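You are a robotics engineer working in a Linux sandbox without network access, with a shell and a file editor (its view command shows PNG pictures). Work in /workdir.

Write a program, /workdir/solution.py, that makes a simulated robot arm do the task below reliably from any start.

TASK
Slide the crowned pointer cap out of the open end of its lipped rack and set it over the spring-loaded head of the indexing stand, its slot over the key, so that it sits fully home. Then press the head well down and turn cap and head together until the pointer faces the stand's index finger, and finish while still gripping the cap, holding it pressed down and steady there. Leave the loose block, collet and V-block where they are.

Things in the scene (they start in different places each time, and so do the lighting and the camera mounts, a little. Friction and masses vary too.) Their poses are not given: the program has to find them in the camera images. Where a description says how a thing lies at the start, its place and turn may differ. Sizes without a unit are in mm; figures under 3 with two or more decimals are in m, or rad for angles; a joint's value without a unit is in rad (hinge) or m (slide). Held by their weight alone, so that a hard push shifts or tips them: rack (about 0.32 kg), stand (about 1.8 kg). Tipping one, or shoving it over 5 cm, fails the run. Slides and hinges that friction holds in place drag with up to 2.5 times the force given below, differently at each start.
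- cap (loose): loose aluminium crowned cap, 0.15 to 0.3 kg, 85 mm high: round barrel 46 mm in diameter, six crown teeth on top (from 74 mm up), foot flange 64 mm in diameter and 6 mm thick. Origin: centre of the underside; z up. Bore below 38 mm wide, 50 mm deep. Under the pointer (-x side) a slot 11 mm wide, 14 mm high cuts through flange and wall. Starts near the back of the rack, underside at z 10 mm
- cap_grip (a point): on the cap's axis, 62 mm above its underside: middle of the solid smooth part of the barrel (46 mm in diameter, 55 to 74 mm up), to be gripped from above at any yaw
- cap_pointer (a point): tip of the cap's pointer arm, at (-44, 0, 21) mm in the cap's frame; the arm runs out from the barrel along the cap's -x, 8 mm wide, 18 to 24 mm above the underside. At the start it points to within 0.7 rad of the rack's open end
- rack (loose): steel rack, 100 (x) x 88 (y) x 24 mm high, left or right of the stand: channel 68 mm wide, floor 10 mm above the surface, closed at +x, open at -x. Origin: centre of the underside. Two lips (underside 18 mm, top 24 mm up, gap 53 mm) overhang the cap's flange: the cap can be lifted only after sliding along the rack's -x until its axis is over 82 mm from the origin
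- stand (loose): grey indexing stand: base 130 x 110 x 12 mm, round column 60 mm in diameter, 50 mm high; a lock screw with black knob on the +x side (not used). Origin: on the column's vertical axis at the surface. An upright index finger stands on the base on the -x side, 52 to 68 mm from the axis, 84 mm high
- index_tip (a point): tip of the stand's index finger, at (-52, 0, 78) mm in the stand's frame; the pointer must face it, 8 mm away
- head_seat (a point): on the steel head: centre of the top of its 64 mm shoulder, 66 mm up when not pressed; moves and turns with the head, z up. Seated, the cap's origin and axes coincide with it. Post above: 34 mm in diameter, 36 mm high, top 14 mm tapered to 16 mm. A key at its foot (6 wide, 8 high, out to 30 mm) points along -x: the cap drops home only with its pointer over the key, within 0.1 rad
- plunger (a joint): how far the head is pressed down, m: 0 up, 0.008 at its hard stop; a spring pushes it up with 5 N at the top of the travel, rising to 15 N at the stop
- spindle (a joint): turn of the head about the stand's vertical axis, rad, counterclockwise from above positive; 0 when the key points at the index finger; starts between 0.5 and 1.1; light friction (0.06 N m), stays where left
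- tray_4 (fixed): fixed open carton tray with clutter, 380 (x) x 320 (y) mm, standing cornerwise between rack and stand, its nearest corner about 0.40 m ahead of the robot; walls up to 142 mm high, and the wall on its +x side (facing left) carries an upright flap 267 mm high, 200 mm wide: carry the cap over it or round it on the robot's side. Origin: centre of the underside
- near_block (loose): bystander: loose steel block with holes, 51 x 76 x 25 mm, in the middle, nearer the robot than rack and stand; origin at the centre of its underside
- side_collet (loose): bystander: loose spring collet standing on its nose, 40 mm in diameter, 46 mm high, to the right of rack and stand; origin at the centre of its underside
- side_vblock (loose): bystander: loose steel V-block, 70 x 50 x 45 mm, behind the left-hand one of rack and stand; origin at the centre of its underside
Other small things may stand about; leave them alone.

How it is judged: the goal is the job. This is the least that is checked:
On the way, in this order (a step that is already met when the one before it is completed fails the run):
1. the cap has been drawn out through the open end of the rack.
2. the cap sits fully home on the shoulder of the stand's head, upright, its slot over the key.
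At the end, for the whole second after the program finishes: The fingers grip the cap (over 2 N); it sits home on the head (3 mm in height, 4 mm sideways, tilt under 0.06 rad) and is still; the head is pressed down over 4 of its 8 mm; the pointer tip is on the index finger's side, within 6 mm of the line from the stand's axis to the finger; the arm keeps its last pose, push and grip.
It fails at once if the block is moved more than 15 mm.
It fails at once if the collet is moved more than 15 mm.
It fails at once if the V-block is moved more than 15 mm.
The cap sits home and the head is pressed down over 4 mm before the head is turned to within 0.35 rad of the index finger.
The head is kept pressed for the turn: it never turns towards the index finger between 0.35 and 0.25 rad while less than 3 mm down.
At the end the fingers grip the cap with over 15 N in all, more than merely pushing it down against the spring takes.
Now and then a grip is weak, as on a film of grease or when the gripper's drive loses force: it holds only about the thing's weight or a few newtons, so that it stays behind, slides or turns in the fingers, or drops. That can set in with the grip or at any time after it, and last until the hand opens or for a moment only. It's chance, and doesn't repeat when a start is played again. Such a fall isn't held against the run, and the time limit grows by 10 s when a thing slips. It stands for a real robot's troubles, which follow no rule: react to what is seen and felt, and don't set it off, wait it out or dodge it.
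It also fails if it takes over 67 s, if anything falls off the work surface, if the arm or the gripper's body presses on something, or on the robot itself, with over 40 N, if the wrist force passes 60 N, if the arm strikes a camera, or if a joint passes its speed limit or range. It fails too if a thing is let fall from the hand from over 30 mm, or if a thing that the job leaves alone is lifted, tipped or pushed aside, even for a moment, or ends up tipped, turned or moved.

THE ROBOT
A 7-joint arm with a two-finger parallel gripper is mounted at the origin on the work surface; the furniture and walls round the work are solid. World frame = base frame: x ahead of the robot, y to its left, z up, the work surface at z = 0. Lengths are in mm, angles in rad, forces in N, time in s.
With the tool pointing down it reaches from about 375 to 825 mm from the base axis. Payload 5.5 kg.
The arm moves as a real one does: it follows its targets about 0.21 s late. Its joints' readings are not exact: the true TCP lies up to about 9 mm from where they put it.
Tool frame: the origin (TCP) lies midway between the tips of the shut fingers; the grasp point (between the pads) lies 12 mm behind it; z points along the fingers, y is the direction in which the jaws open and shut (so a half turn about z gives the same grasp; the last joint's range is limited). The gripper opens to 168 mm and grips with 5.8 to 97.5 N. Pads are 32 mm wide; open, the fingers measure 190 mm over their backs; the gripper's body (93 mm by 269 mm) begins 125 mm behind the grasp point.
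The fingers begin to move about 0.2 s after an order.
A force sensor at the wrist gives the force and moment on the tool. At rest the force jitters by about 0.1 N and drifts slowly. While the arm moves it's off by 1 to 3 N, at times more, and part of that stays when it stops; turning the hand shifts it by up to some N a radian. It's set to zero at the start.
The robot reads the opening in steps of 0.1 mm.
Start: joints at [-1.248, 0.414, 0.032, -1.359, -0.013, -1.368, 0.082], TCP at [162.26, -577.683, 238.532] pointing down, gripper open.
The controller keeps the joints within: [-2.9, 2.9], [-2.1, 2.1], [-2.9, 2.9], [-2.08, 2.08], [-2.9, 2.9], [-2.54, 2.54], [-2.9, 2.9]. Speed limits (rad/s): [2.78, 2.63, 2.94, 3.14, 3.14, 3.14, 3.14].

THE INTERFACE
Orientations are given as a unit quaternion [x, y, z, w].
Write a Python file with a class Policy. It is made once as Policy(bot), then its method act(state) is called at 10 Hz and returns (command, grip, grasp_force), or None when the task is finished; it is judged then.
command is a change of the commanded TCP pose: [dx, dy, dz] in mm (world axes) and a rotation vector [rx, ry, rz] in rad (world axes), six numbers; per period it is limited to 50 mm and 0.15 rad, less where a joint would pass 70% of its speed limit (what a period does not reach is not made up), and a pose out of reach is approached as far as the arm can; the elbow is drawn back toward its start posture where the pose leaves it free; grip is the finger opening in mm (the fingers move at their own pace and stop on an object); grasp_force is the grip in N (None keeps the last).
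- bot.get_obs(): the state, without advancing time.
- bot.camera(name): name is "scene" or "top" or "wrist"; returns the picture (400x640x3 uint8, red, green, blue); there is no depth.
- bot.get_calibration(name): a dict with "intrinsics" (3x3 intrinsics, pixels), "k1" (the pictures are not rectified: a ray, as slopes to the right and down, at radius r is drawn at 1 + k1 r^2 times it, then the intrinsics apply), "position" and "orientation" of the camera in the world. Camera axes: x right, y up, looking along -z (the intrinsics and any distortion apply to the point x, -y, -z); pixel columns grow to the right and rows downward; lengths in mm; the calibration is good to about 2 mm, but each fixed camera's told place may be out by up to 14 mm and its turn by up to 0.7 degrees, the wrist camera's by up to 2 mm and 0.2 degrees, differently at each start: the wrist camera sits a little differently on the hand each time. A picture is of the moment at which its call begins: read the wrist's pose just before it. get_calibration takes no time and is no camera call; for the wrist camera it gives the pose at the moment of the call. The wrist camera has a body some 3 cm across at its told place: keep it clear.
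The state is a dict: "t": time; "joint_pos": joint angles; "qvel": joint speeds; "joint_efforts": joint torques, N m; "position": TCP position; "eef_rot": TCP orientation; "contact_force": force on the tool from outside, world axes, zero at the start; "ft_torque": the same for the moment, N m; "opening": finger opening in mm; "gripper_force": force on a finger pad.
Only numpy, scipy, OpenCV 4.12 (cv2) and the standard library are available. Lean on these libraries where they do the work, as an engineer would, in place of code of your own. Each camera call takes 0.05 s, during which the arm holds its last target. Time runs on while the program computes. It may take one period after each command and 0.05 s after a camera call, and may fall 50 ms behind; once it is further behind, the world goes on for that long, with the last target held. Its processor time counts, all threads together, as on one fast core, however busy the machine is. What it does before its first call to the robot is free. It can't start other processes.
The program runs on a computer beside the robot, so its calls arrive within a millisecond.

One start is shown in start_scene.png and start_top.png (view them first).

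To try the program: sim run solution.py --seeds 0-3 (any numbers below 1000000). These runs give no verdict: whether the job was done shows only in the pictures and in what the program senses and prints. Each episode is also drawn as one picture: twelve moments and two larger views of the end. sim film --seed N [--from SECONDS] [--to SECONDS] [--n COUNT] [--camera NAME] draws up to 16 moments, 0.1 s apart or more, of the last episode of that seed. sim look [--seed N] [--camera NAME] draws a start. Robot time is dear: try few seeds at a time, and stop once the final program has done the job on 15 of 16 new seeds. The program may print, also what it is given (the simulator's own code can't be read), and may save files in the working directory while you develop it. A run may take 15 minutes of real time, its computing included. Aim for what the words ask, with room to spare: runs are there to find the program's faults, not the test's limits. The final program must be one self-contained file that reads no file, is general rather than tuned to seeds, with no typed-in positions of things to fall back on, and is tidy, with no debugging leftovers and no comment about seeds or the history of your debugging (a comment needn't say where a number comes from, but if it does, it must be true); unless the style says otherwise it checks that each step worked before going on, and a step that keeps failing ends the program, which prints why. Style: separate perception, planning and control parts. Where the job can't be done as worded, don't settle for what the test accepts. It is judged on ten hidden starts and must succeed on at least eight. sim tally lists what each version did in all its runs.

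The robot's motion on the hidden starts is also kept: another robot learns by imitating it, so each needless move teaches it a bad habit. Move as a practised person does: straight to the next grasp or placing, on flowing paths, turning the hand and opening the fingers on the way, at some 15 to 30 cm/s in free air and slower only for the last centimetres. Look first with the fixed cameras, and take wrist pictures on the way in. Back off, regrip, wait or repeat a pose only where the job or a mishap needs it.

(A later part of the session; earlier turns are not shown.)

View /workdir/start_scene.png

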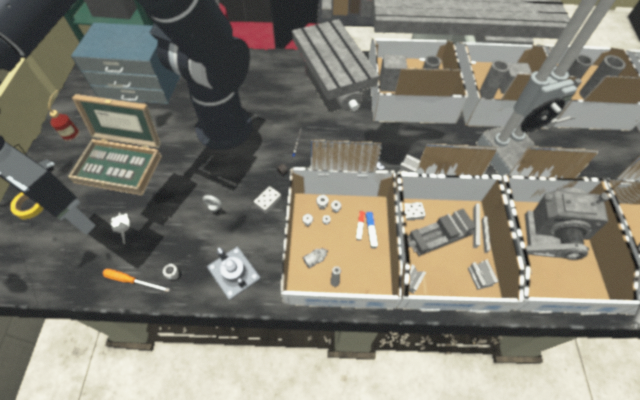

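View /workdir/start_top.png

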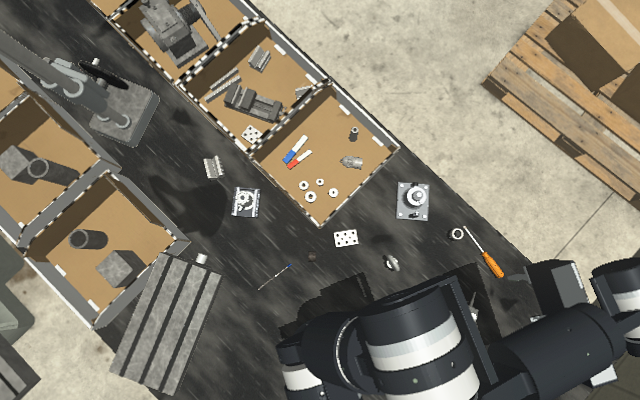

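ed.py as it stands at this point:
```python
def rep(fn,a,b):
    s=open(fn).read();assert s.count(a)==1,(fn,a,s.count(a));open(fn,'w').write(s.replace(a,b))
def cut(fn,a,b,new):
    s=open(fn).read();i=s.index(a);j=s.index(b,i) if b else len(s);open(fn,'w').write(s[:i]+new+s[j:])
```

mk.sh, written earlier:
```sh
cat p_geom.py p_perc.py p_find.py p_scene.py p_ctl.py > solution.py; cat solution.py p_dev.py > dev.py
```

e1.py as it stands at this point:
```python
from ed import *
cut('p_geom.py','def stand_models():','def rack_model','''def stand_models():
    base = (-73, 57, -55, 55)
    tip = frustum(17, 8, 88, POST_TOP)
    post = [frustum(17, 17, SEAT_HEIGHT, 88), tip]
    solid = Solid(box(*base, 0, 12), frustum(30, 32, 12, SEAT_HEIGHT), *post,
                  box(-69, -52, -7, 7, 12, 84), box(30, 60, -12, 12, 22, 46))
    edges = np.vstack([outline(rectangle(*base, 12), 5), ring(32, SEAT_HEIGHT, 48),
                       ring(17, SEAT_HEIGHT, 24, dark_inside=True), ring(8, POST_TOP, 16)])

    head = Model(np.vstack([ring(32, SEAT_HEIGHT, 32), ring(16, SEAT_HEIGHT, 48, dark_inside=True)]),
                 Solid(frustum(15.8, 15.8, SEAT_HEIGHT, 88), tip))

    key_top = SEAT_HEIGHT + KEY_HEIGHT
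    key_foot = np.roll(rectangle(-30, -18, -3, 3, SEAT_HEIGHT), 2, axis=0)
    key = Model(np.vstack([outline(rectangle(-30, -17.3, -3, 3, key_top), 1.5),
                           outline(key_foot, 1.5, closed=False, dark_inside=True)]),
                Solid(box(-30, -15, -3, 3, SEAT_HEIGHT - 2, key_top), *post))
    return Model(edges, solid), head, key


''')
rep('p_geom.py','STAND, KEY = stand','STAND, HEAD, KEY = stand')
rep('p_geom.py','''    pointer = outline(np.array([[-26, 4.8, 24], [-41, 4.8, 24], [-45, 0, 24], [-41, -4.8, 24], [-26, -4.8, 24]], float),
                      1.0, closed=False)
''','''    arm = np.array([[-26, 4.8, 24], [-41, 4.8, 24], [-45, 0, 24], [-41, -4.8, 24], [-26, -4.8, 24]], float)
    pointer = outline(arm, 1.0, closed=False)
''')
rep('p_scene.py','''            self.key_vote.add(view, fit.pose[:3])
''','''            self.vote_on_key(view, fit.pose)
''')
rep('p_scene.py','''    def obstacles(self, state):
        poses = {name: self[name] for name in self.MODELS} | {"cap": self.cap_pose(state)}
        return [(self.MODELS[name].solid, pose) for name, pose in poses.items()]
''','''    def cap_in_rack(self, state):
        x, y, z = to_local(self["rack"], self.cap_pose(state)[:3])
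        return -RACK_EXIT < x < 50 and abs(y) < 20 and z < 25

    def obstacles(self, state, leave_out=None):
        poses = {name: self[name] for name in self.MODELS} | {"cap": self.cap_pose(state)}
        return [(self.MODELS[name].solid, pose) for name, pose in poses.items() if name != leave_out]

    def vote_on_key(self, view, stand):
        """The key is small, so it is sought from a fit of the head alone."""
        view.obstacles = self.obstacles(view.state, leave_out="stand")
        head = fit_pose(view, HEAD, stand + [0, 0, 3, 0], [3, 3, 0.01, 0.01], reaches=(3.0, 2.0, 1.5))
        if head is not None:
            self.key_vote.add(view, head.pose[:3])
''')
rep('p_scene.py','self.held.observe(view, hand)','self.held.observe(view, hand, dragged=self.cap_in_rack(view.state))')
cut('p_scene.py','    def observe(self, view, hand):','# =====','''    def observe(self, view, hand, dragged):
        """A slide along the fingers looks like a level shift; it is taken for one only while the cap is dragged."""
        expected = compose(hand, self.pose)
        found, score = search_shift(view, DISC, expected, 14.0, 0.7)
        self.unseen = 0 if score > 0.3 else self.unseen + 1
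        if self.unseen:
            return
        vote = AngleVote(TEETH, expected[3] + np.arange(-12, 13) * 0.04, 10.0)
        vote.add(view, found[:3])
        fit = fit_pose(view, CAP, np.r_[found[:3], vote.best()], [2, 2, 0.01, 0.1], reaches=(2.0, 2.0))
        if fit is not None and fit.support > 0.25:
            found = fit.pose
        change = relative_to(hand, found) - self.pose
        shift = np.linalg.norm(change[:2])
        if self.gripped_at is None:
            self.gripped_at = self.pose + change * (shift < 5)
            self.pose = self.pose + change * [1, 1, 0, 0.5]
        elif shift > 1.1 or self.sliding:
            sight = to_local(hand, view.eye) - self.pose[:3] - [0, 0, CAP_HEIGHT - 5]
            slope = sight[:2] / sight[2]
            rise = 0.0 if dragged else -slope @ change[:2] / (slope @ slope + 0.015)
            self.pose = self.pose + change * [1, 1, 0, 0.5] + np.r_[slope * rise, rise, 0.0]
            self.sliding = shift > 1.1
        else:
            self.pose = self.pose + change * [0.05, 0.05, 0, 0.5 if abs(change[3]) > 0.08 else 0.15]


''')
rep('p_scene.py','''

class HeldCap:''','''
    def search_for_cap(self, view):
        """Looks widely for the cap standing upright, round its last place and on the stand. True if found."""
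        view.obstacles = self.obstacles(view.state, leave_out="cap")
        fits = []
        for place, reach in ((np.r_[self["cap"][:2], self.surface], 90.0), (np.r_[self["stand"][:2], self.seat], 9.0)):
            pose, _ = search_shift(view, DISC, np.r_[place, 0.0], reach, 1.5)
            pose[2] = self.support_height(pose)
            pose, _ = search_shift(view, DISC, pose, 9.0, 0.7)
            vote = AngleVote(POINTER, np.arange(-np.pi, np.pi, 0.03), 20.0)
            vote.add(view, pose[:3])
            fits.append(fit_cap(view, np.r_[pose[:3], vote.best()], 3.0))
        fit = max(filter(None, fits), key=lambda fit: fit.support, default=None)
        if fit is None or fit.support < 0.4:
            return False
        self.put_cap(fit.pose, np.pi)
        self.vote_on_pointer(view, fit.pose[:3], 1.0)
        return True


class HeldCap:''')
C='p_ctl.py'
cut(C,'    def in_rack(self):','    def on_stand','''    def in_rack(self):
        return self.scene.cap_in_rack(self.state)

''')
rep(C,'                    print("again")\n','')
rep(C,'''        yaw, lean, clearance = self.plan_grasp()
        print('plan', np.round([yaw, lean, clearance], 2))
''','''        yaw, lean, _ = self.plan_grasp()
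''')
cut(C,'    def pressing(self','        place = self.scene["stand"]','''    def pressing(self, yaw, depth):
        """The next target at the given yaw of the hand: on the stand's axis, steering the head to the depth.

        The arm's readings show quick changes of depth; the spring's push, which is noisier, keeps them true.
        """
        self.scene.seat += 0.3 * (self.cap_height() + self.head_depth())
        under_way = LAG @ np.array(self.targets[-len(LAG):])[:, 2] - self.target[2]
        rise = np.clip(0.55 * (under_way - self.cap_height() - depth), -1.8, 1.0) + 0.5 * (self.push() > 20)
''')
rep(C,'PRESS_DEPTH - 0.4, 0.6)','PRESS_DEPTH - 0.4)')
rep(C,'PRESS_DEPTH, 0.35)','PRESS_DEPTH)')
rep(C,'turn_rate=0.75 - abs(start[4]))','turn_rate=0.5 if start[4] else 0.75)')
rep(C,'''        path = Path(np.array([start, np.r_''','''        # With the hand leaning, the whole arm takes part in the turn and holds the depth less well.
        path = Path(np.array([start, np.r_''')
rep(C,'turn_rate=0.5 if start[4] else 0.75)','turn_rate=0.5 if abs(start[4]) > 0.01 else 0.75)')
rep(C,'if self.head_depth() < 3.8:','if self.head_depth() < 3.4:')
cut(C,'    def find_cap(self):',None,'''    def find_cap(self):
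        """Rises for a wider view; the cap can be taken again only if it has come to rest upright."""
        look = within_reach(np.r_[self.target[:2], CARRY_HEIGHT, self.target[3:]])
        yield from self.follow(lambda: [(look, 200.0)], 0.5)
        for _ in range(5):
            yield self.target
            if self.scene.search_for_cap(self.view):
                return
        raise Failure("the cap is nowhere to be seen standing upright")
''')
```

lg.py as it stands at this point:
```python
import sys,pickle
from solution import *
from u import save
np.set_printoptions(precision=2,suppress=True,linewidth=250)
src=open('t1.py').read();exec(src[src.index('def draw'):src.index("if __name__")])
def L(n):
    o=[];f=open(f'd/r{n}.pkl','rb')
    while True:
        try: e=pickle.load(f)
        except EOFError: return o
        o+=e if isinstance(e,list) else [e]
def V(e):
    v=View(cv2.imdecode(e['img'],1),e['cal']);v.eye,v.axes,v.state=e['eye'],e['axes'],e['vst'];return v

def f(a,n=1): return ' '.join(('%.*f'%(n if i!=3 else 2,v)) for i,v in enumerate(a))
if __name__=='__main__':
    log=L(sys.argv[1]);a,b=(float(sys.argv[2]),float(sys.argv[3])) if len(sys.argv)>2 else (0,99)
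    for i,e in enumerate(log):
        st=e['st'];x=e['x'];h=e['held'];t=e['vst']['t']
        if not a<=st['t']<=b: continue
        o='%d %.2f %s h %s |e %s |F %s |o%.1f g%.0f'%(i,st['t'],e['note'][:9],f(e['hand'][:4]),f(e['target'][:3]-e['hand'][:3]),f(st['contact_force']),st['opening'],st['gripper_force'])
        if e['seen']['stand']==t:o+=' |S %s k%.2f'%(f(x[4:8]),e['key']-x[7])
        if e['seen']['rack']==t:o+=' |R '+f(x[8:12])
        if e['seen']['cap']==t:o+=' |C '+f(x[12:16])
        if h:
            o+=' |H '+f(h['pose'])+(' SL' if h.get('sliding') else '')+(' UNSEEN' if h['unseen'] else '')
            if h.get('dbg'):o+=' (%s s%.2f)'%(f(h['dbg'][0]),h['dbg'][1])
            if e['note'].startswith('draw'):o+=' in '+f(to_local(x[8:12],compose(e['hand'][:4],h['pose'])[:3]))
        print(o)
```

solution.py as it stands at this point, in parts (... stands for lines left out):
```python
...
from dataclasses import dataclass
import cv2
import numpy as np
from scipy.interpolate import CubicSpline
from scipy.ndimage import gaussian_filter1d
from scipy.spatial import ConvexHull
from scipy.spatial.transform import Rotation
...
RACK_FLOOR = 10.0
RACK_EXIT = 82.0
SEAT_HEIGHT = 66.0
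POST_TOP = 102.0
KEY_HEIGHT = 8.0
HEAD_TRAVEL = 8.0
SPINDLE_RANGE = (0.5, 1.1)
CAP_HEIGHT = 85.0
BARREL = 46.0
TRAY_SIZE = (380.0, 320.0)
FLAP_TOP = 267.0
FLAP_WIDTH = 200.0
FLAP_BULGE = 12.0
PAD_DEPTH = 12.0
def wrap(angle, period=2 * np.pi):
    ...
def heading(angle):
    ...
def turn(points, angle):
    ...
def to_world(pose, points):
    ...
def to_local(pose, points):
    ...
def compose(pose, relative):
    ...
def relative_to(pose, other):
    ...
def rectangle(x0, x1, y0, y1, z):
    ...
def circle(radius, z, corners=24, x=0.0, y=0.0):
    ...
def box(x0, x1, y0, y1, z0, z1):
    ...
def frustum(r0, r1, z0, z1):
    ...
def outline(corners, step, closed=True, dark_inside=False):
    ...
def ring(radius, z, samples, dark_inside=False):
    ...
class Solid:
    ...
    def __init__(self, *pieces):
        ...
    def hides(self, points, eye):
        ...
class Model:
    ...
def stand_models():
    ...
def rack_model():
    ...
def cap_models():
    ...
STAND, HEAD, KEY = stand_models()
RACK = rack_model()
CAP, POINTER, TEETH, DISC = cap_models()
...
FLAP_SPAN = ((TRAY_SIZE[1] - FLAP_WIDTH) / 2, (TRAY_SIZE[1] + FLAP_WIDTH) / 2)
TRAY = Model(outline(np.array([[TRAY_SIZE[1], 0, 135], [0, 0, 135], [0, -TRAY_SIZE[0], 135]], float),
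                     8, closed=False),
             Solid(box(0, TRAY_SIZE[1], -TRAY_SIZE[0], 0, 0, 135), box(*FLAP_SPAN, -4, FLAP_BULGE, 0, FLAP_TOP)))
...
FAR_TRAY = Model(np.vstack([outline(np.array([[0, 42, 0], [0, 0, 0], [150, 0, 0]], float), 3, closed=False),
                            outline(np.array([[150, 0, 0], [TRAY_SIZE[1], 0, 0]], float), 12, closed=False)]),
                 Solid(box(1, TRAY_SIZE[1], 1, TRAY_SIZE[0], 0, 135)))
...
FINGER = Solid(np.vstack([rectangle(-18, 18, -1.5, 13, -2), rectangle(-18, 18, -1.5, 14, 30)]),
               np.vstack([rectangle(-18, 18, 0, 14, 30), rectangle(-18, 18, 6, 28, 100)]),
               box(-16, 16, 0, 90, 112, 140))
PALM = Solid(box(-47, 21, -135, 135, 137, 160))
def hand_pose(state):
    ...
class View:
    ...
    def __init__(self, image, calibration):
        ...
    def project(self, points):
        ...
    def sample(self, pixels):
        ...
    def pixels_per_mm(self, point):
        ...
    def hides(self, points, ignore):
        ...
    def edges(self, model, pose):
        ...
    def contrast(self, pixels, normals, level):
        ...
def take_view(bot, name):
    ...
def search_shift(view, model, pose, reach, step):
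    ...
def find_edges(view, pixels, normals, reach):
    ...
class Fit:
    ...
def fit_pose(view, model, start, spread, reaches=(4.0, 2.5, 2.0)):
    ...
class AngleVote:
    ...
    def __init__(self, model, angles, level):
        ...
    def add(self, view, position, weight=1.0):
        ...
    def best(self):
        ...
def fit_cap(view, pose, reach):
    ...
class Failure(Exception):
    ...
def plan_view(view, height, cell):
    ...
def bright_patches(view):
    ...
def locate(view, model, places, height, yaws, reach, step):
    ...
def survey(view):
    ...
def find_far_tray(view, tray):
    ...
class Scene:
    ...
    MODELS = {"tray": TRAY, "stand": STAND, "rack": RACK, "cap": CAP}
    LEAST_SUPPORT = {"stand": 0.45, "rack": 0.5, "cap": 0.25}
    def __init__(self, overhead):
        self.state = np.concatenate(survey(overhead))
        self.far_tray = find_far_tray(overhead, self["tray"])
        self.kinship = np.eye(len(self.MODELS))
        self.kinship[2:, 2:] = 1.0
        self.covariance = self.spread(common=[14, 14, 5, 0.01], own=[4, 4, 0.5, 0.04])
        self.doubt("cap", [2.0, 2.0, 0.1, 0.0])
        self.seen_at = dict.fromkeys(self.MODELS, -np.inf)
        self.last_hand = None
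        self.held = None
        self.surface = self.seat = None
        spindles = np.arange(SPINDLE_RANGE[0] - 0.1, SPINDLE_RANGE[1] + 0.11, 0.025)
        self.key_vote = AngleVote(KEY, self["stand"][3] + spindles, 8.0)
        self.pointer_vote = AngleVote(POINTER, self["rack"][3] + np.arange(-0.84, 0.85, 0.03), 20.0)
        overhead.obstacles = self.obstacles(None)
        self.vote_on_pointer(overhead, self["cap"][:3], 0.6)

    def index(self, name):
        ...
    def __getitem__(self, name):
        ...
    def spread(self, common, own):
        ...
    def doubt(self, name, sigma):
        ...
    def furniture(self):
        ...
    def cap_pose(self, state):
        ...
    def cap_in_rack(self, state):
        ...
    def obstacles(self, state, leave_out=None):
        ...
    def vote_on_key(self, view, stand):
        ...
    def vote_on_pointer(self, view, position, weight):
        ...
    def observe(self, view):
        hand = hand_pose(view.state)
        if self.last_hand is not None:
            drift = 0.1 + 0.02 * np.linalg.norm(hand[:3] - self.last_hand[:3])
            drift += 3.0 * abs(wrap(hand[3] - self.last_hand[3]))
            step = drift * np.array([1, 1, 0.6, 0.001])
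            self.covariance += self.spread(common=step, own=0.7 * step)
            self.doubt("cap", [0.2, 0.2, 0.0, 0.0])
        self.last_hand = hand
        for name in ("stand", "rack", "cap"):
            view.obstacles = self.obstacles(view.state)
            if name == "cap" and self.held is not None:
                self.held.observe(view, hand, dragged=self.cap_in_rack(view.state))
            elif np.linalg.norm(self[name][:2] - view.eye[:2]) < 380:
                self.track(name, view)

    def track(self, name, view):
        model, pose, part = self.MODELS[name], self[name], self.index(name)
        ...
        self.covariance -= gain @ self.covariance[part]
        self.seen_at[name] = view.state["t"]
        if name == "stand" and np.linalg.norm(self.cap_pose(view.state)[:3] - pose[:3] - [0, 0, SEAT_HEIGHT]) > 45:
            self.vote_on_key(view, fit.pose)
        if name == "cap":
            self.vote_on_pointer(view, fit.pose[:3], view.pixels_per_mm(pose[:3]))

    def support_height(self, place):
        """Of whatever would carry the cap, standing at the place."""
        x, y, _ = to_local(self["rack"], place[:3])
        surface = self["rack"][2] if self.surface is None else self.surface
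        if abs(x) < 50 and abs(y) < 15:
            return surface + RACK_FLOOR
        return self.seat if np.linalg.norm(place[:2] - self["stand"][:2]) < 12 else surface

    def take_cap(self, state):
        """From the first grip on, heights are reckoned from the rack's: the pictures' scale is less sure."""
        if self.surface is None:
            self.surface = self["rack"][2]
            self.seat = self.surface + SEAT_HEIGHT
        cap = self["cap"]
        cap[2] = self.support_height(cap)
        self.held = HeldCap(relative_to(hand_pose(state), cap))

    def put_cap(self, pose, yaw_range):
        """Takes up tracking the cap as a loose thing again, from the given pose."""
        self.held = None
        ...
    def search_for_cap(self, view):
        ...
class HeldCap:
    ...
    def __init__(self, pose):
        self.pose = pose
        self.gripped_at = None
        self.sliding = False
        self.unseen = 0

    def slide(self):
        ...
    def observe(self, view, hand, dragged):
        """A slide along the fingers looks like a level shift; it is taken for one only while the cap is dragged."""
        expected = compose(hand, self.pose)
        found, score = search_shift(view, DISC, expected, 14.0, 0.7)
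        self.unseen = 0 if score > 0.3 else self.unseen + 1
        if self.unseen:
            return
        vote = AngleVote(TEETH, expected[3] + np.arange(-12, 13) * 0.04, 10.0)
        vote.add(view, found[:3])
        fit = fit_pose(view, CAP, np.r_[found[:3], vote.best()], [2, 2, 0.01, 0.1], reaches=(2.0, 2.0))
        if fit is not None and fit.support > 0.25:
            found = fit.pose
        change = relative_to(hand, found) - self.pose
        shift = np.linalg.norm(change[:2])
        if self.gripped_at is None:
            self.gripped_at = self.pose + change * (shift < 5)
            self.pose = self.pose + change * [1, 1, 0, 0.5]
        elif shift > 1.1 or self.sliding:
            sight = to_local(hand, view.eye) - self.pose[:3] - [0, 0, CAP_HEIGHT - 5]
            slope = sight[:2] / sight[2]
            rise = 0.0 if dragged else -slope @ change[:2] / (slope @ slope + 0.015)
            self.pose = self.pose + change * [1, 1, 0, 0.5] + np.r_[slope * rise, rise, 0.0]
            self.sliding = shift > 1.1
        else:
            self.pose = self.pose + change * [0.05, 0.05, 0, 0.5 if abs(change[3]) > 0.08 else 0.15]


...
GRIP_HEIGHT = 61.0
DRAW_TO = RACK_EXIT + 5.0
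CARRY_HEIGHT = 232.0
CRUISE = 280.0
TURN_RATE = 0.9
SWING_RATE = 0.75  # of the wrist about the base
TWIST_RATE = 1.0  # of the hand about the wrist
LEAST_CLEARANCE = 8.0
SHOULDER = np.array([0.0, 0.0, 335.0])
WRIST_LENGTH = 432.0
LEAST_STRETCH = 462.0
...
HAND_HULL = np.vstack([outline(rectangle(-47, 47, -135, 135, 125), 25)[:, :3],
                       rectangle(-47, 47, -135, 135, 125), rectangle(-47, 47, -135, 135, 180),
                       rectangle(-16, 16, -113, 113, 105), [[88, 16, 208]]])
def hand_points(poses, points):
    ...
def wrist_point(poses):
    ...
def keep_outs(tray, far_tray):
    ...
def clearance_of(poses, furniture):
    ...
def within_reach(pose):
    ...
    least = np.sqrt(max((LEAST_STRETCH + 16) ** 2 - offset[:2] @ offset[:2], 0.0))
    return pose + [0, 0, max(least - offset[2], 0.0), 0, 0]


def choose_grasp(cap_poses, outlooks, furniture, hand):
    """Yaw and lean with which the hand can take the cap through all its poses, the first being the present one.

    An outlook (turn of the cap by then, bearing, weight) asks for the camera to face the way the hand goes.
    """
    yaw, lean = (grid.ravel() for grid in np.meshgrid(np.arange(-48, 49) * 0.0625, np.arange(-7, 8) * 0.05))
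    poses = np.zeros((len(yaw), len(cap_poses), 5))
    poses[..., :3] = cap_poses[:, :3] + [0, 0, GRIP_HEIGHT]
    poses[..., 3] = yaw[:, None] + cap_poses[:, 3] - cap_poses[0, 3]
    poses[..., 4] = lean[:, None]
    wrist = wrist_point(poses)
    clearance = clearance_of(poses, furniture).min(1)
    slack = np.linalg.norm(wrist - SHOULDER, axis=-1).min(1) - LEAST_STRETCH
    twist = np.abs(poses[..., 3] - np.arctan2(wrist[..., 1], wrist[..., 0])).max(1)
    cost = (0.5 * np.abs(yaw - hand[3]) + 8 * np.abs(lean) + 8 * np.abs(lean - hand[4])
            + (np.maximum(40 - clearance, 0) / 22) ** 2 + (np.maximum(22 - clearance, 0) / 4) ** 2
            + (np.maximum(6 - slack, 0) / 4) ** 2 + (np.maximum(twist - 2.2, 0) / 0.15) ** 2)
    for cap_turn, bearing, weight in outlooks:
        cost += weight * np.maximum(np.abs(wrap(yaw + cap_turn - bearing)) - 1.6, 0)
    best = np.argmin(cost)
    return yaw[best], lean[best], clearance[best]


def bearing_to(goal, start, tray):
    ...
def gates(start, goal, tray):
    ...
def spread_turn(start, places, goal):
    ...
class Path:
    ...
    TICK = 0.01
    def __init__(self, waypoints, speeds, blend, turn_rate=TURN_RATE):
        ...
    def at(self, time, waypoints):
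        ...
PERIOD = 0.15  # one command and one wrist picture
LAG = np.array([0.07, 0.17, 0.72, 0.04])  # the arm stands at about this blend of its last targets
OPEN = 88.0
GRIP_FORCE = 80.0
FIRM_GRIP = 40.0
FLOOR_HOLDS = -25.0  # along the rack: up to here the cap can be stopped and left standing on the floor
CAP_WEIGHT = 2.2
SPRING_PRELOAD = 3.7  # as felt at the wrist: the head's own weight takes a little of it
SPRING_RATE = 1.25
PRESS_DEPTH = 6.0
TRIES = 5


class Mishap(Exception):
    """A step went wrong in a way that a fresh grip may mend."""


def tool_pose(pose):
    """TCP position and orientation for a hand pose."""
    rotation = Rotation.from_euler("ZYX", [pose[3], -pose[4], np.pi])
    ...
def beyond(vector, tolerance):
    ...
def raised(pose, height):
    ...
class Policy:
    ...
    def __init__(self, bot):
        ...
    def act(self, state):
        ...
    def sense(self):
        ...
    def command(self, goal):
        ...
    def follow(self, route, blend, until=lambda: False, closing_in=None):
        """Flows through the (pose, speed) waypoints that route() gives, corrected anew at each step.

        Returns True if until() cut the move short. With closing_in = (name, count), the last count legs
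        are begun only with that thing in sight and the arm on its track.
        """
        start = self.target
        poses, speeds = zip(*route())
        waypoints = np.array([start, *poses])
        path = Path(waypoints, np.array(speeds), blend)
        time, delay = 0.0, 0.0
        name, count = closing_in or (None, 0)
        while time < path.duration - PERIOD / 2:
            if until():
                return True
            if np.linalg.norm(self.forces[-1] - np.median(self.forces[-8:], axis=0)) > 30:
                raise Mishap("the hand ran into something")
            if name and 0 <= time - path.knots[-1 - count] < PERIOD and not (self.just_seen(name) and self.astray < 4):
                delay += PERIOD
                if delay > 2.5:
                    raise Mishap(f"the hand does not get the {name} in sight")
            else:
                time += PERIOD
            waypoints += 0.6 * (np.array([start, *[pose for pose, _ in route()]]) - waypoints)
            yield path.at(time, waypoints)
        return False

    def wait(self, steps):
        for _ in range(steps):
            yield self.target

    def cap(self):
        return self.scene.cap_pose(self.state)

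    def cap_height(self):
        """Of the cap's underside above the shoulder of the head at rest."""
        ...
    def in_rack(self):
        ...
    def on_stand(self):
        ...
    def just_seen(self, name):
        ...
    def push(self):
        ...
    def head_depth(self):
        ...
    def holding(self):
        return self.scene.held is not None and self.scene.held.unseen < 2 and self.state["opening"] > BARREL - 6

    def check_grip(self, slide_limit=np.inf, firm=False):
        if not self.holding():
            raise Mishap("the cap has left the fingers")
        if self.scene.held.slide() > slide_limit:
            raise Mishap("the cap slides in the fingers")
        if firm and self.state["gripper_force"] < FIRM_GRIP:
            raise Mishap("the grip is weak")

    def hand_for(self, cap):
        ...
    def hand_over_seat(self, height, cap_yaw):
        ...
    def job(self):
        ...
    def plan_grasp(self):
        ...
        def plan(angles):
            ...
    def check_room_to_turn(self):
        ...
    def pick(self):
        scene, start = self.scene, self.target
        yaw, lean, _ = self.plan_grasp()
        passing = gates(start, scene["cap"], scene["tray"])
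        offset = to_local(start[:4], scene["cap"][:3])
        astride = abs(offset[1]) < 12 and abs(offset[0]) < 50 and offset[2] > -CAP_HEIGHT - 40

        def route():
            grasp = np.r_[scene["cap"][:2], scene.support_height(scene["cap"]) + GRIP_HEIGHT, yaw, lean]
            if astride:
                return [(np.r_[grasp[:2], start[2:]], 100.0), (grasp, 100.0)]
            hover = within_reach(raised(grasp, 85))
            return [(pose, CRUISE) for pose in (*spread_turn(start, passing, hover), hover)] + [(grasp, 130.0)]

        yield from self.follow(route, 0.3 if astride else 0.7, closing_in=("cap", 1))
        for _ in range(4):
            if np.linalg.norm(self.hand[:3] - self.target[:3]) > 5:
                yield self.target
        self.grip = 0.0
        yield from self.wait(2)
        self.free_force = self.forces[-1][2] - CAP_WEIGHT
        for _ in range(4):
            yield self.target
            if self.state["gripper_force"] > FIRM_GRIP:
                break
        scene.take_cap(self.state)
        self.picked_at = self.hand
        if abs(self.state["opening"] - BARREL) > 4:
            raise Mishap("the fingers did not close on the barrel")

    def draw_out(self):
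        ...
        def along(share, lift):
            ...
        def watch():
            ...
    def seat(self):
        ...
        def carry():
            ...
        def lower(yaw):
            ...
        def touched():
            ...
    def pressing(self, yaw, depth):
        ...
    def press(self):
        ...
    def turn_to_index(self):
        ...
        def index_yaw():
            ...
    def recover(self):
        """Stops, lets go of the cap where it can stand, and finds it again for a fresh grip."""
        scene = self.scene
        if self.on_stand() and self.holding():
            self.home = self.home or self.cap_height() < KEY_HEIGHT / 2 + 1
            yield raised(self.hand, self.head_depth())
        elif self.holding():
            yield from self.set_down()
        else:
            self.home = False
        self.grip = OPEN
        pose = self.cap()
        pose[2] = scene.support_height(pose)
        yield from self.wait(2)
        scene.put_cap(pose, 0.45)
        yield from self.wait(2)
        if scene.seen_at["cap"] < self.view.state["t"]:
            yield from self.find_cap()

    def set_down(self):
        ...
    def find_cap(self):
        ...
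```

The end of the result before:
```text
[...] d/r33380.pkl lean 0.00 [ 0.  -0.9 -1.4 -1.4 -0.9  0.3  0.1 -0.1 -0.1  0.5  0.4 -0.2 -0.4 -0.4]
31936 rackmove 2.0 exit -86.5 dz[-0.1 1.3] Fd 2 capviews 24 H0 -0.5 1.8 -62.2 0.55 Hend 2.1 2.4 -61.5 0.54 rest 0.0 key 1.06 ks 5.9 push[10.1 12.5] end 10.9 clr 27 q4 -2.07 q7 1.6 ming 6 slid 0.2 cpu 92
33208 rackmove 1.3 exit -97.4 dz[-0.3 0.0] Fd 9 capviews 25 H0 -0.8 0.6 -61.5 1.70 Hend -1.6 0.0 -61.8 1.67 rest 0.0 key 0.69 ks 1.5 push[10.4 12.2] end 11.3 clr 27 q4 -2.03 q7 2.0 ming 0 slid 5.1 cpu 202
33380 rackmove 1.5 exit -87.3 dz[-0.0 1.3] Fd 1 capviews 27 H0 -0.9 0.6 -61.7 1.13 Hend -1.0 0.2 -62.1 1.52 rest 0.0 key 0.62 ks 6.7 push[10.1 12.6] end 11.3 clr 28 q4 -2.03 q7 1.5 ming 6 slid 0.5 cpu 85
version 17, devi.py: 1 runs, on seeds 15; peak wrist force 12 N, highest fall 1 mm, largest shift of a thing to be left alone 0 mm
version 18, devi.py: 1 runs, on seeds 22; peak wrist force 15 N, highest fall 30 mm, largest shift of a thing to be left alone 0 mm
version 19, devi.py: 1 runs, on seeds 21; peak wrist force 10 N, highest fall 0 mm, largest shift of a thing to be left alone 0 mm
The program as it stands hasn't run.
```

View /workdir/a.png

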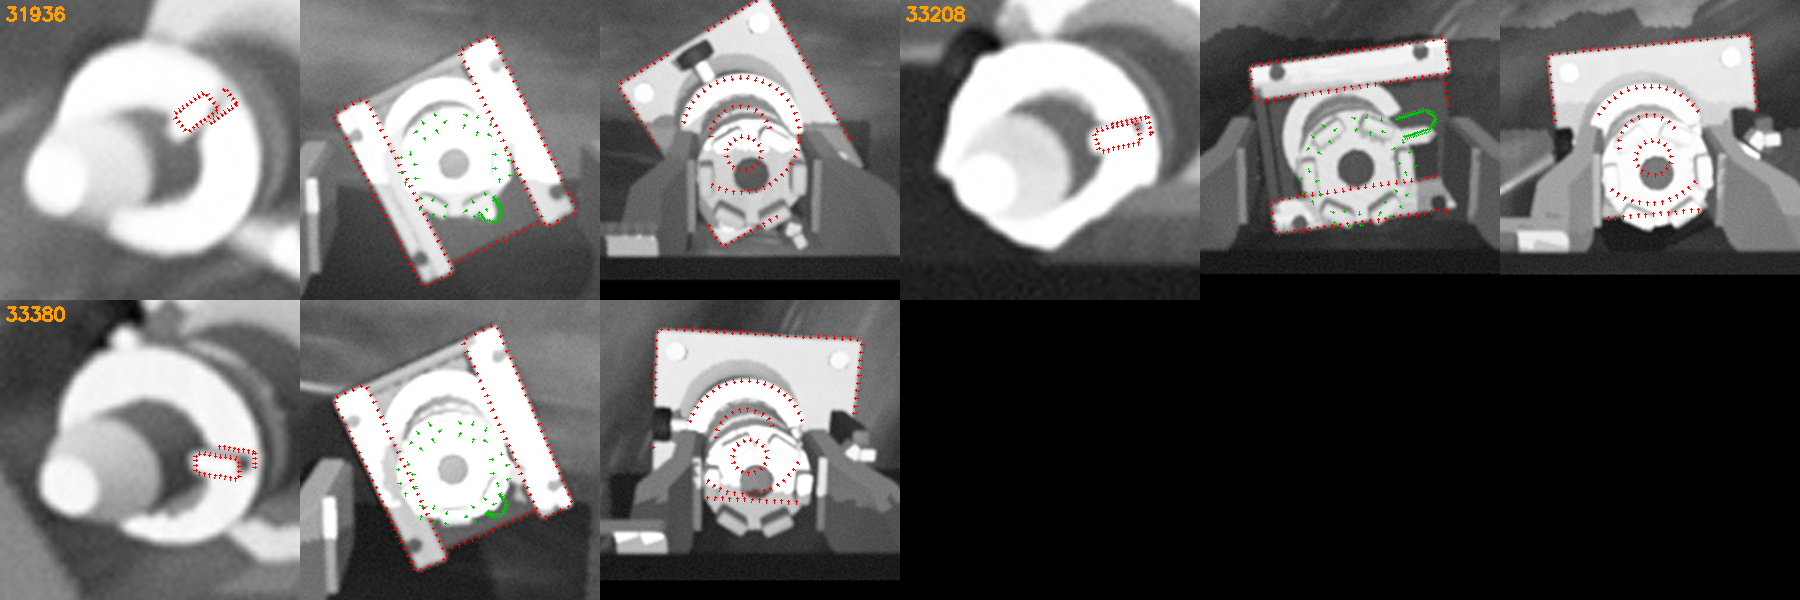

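```bash
cd /workdir; cat > e2.py <<'E'
from ed import *
C='p_ctl.py';S='p_scene.py'
rep(C,'class Mishap(Exception):','class Mishap(Failure):')
rep(C,'''self.scene.held.unseen < 2 and self.state["opening"] > BARREL - 6''','''abs(self.state["opening"] - BARREL) < 5''')
rep(C,'''        if abs(self.state["opening"] - BARREL) > 4:
''','''        if not self.holding():
''')
rep(C,'''> 30:
                raise Mishap("the hand ran''','''> 30:
                yield self.targets[-len(LAG)]
                raise Mishap("the hand ran''')
rep(C,'''        elif self.holding():
            yield from self.set_down()
        else:
            self.home = False
        self.grip = OPEN
        pose = self.cap()
        pose[2] = scene.support_height(pose)
        yield from self.wait(2)
        scene.put_cap(pose, 0.45)
        yield from self.wait(2)
''','''        elif self.holding():
            yield from self.set_down()
        self.grip = OPEN
        pose = self.cap()
        pose[2] = scene.support_height(pose)
        yield from self.wait(2)
        scene.put_cap(pose, 0.45)
        yield from self.wait(2)
        yield from self.wait(10, until=lambda: self.state["opening"] > BARREL + 10)
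''')
rep(C,'''    def wait(self, steps):
        for _ in range(steps):
            yield self.target
''','''    def wait(self, steps, until=lambda: False):
        for _ in range(steps):
            if until():
                return
            yield self.target
''')
rep(C,'''        for _ in range(4):
            if np.linalg.norm(self.hand[:3] - self.target[:3]) > 5:
                yield self.target
''','''        yield from self.wait(4, until=lambda: np.linalg.norm(self.hand[:3] - self.target[:3]) < 5)
''')
rep(C,'''        for _ in range(4):
            yield self.target
            if self.state["gripper_force"] > FIRM_GRIP:
                break
''','''        yield from self.wait(4, until=lambda: self.state["gripper_force"] > FIRM_GRIP)
''')
rep(S,'''        self.unseen = 0
''','')
rep(S,'''        self.unseen = 0 if score > 0.3 else self.unseen + 1
        if self.unseen:
''','''        if score < 0.3:
''')
rep(S,'''    def support_height(self, place):
        """Of whatever would carry the cap, standing at the place."""
        x, y, _ = to_local(self["rack"], place[:3])
        surface = self["rack"][2] if self.surface is None else self.surface
        if abs(x) < 50 and abs(y) < 15:
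            return surface + RACK_FLOOR
        return self.seat if np.linalg.norm(place[:2] - self["stand"][:2]) < 12 else surface

    def take_cap(self, state):
        """From the first grip on, heights are reckoned from the rack's: the pictures' scale is less sure."""
        if self.surface is None:
            self.surface = self["rack"][2]
            self.seat = self.surface + SEAT_HEIGHT
        cap = self["cap"]
''','''    def reckon_heights(self):
        """Heights go by the rack's, as seen up to the first grip: later pictures give a less sure scale."""
        self.surface = self["rack"][2]
        self.seat = self.surface + SEAT_HEIGHT

    def support_height(self, place):
        """Of whatever would carry the cap, standing at the place."""
        x, y, _ = to_local(self["rack"], place[:3])
        if abs(x) < 50 and abs(y) < 15:
            return self.surface + RACK_FLOOR
        return self.seat if np.linalg.norm(place[:2] - self["stand"][:2]) < 12 else self.surface

    def take_cap(self, state):
        self.untouched = False
        cap = self["cap"]
''')
rep(S,'''        self.surface = self.seat = None
''','''        self.untouched = True
        self.reckon_heights()
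''')
rep(S,'''                self.track(name, view)
''','''                self.track(name, view)
        if self.untouched:
            self.reckon_heights()
''')
rep(S,'''    An outlook (turn of the cap by then, bearing, weight) asks for the camera to face the way the hand goes.
    """''','''    An outlook (turn of the cap by then, bearing, weight) asks for the camera to face the way the hand goes.
    A hand that is at the cap already has to turn on the spot: it needs room for that, and turns less readily.
    """''')
rep(S,'''    wrist = wrist_point(poses)
    clearance = clearance_of(poses, furniture).min(1)
''','''    wrist = wrist_point(poses)
    clearance = clearance_of(poses, furniture).min(1)
    on_the_spot = np.linalg.norm(hand[:3] - poses[0, 0, :3]) < 50
    if on_the_spot:
        clearance = np.minimum(clearance, clearance_of(np.linspace(hand, poses[:, 0], 5)[1:-1], furniture).min(0))
''')
rep(S,'''    cost = (0.5 * np.abs(yaw - hand[3]) +''','''    cost = ((3.0 if on_the_spot else 0.5) * np.abs(yaw - hand[3]) +''')
E
python3 e2.py && sh mk.sh; python3 -m pyflakes solution.py; awk 'length>120{print FILENAME": "FNR": "length}' solution.py; python3 - <<'E'
import re,ast
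s=open('/workdir/solution.py').read();t=ast.parse(s)
names=set(re.findall(r'^([A-Z_]+) =',s,re.M))|{n.name for n in ast.walk(t) if isinstance(n,(ast.FunctionDef,ast.ClassDef))}|set(re.findall(r'self\.(\w+) =',s))
print([n for n in names if len(re.findall(r'\b'+n+r'\b',s))<2])
E
sed -i "s/if h\['unseen'\]/if h.get('unseen')/" lg.py; sim run dev.py --seeds 26-29 2>&1 | grep -v drawn
```

```text
['act', '__getitem__', 'Policy']
seed 26: ran (15.59 s, 0.24 s of it while the program computed)
  peaks (forces smoothed over 0.04 s; joint_speed as a share of its limit): {'wrist_N': 9.87, 'joint_speed': 0.26}
  printed:
    log d/r30663.pkl
seed 27: ran (14.42 s, 0.27 s of it while the program computed)
  peaks (forces smoothed over 0.04 s; joint_speed as a share of its limit): {'wrist_N': 12.19, 'joint_speed': 0.23}
  printed:
    log d/r32667.pkl
seed 28: ran (15.91 s, 0.26 s of it while the program computed)
  peaks (forces smoothed over 0.04 s; joint_speed as a share of its limit): {'wrist_N': 11.22, 'joint_speed': 0.35}
  printed:
    log d/r30229.pkl
seed 29: ran (17.48 s, 0.33 s of it while the program computed)
  peaks (forces smoothed over 0.04 s; joint_speed as a share of its limit): {'wrist_N': 12.62, 'joint_speed': 0.32}
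  printed:
    log d/r33836.pkl
    5.9 s: the grip is weak.
4 run
```

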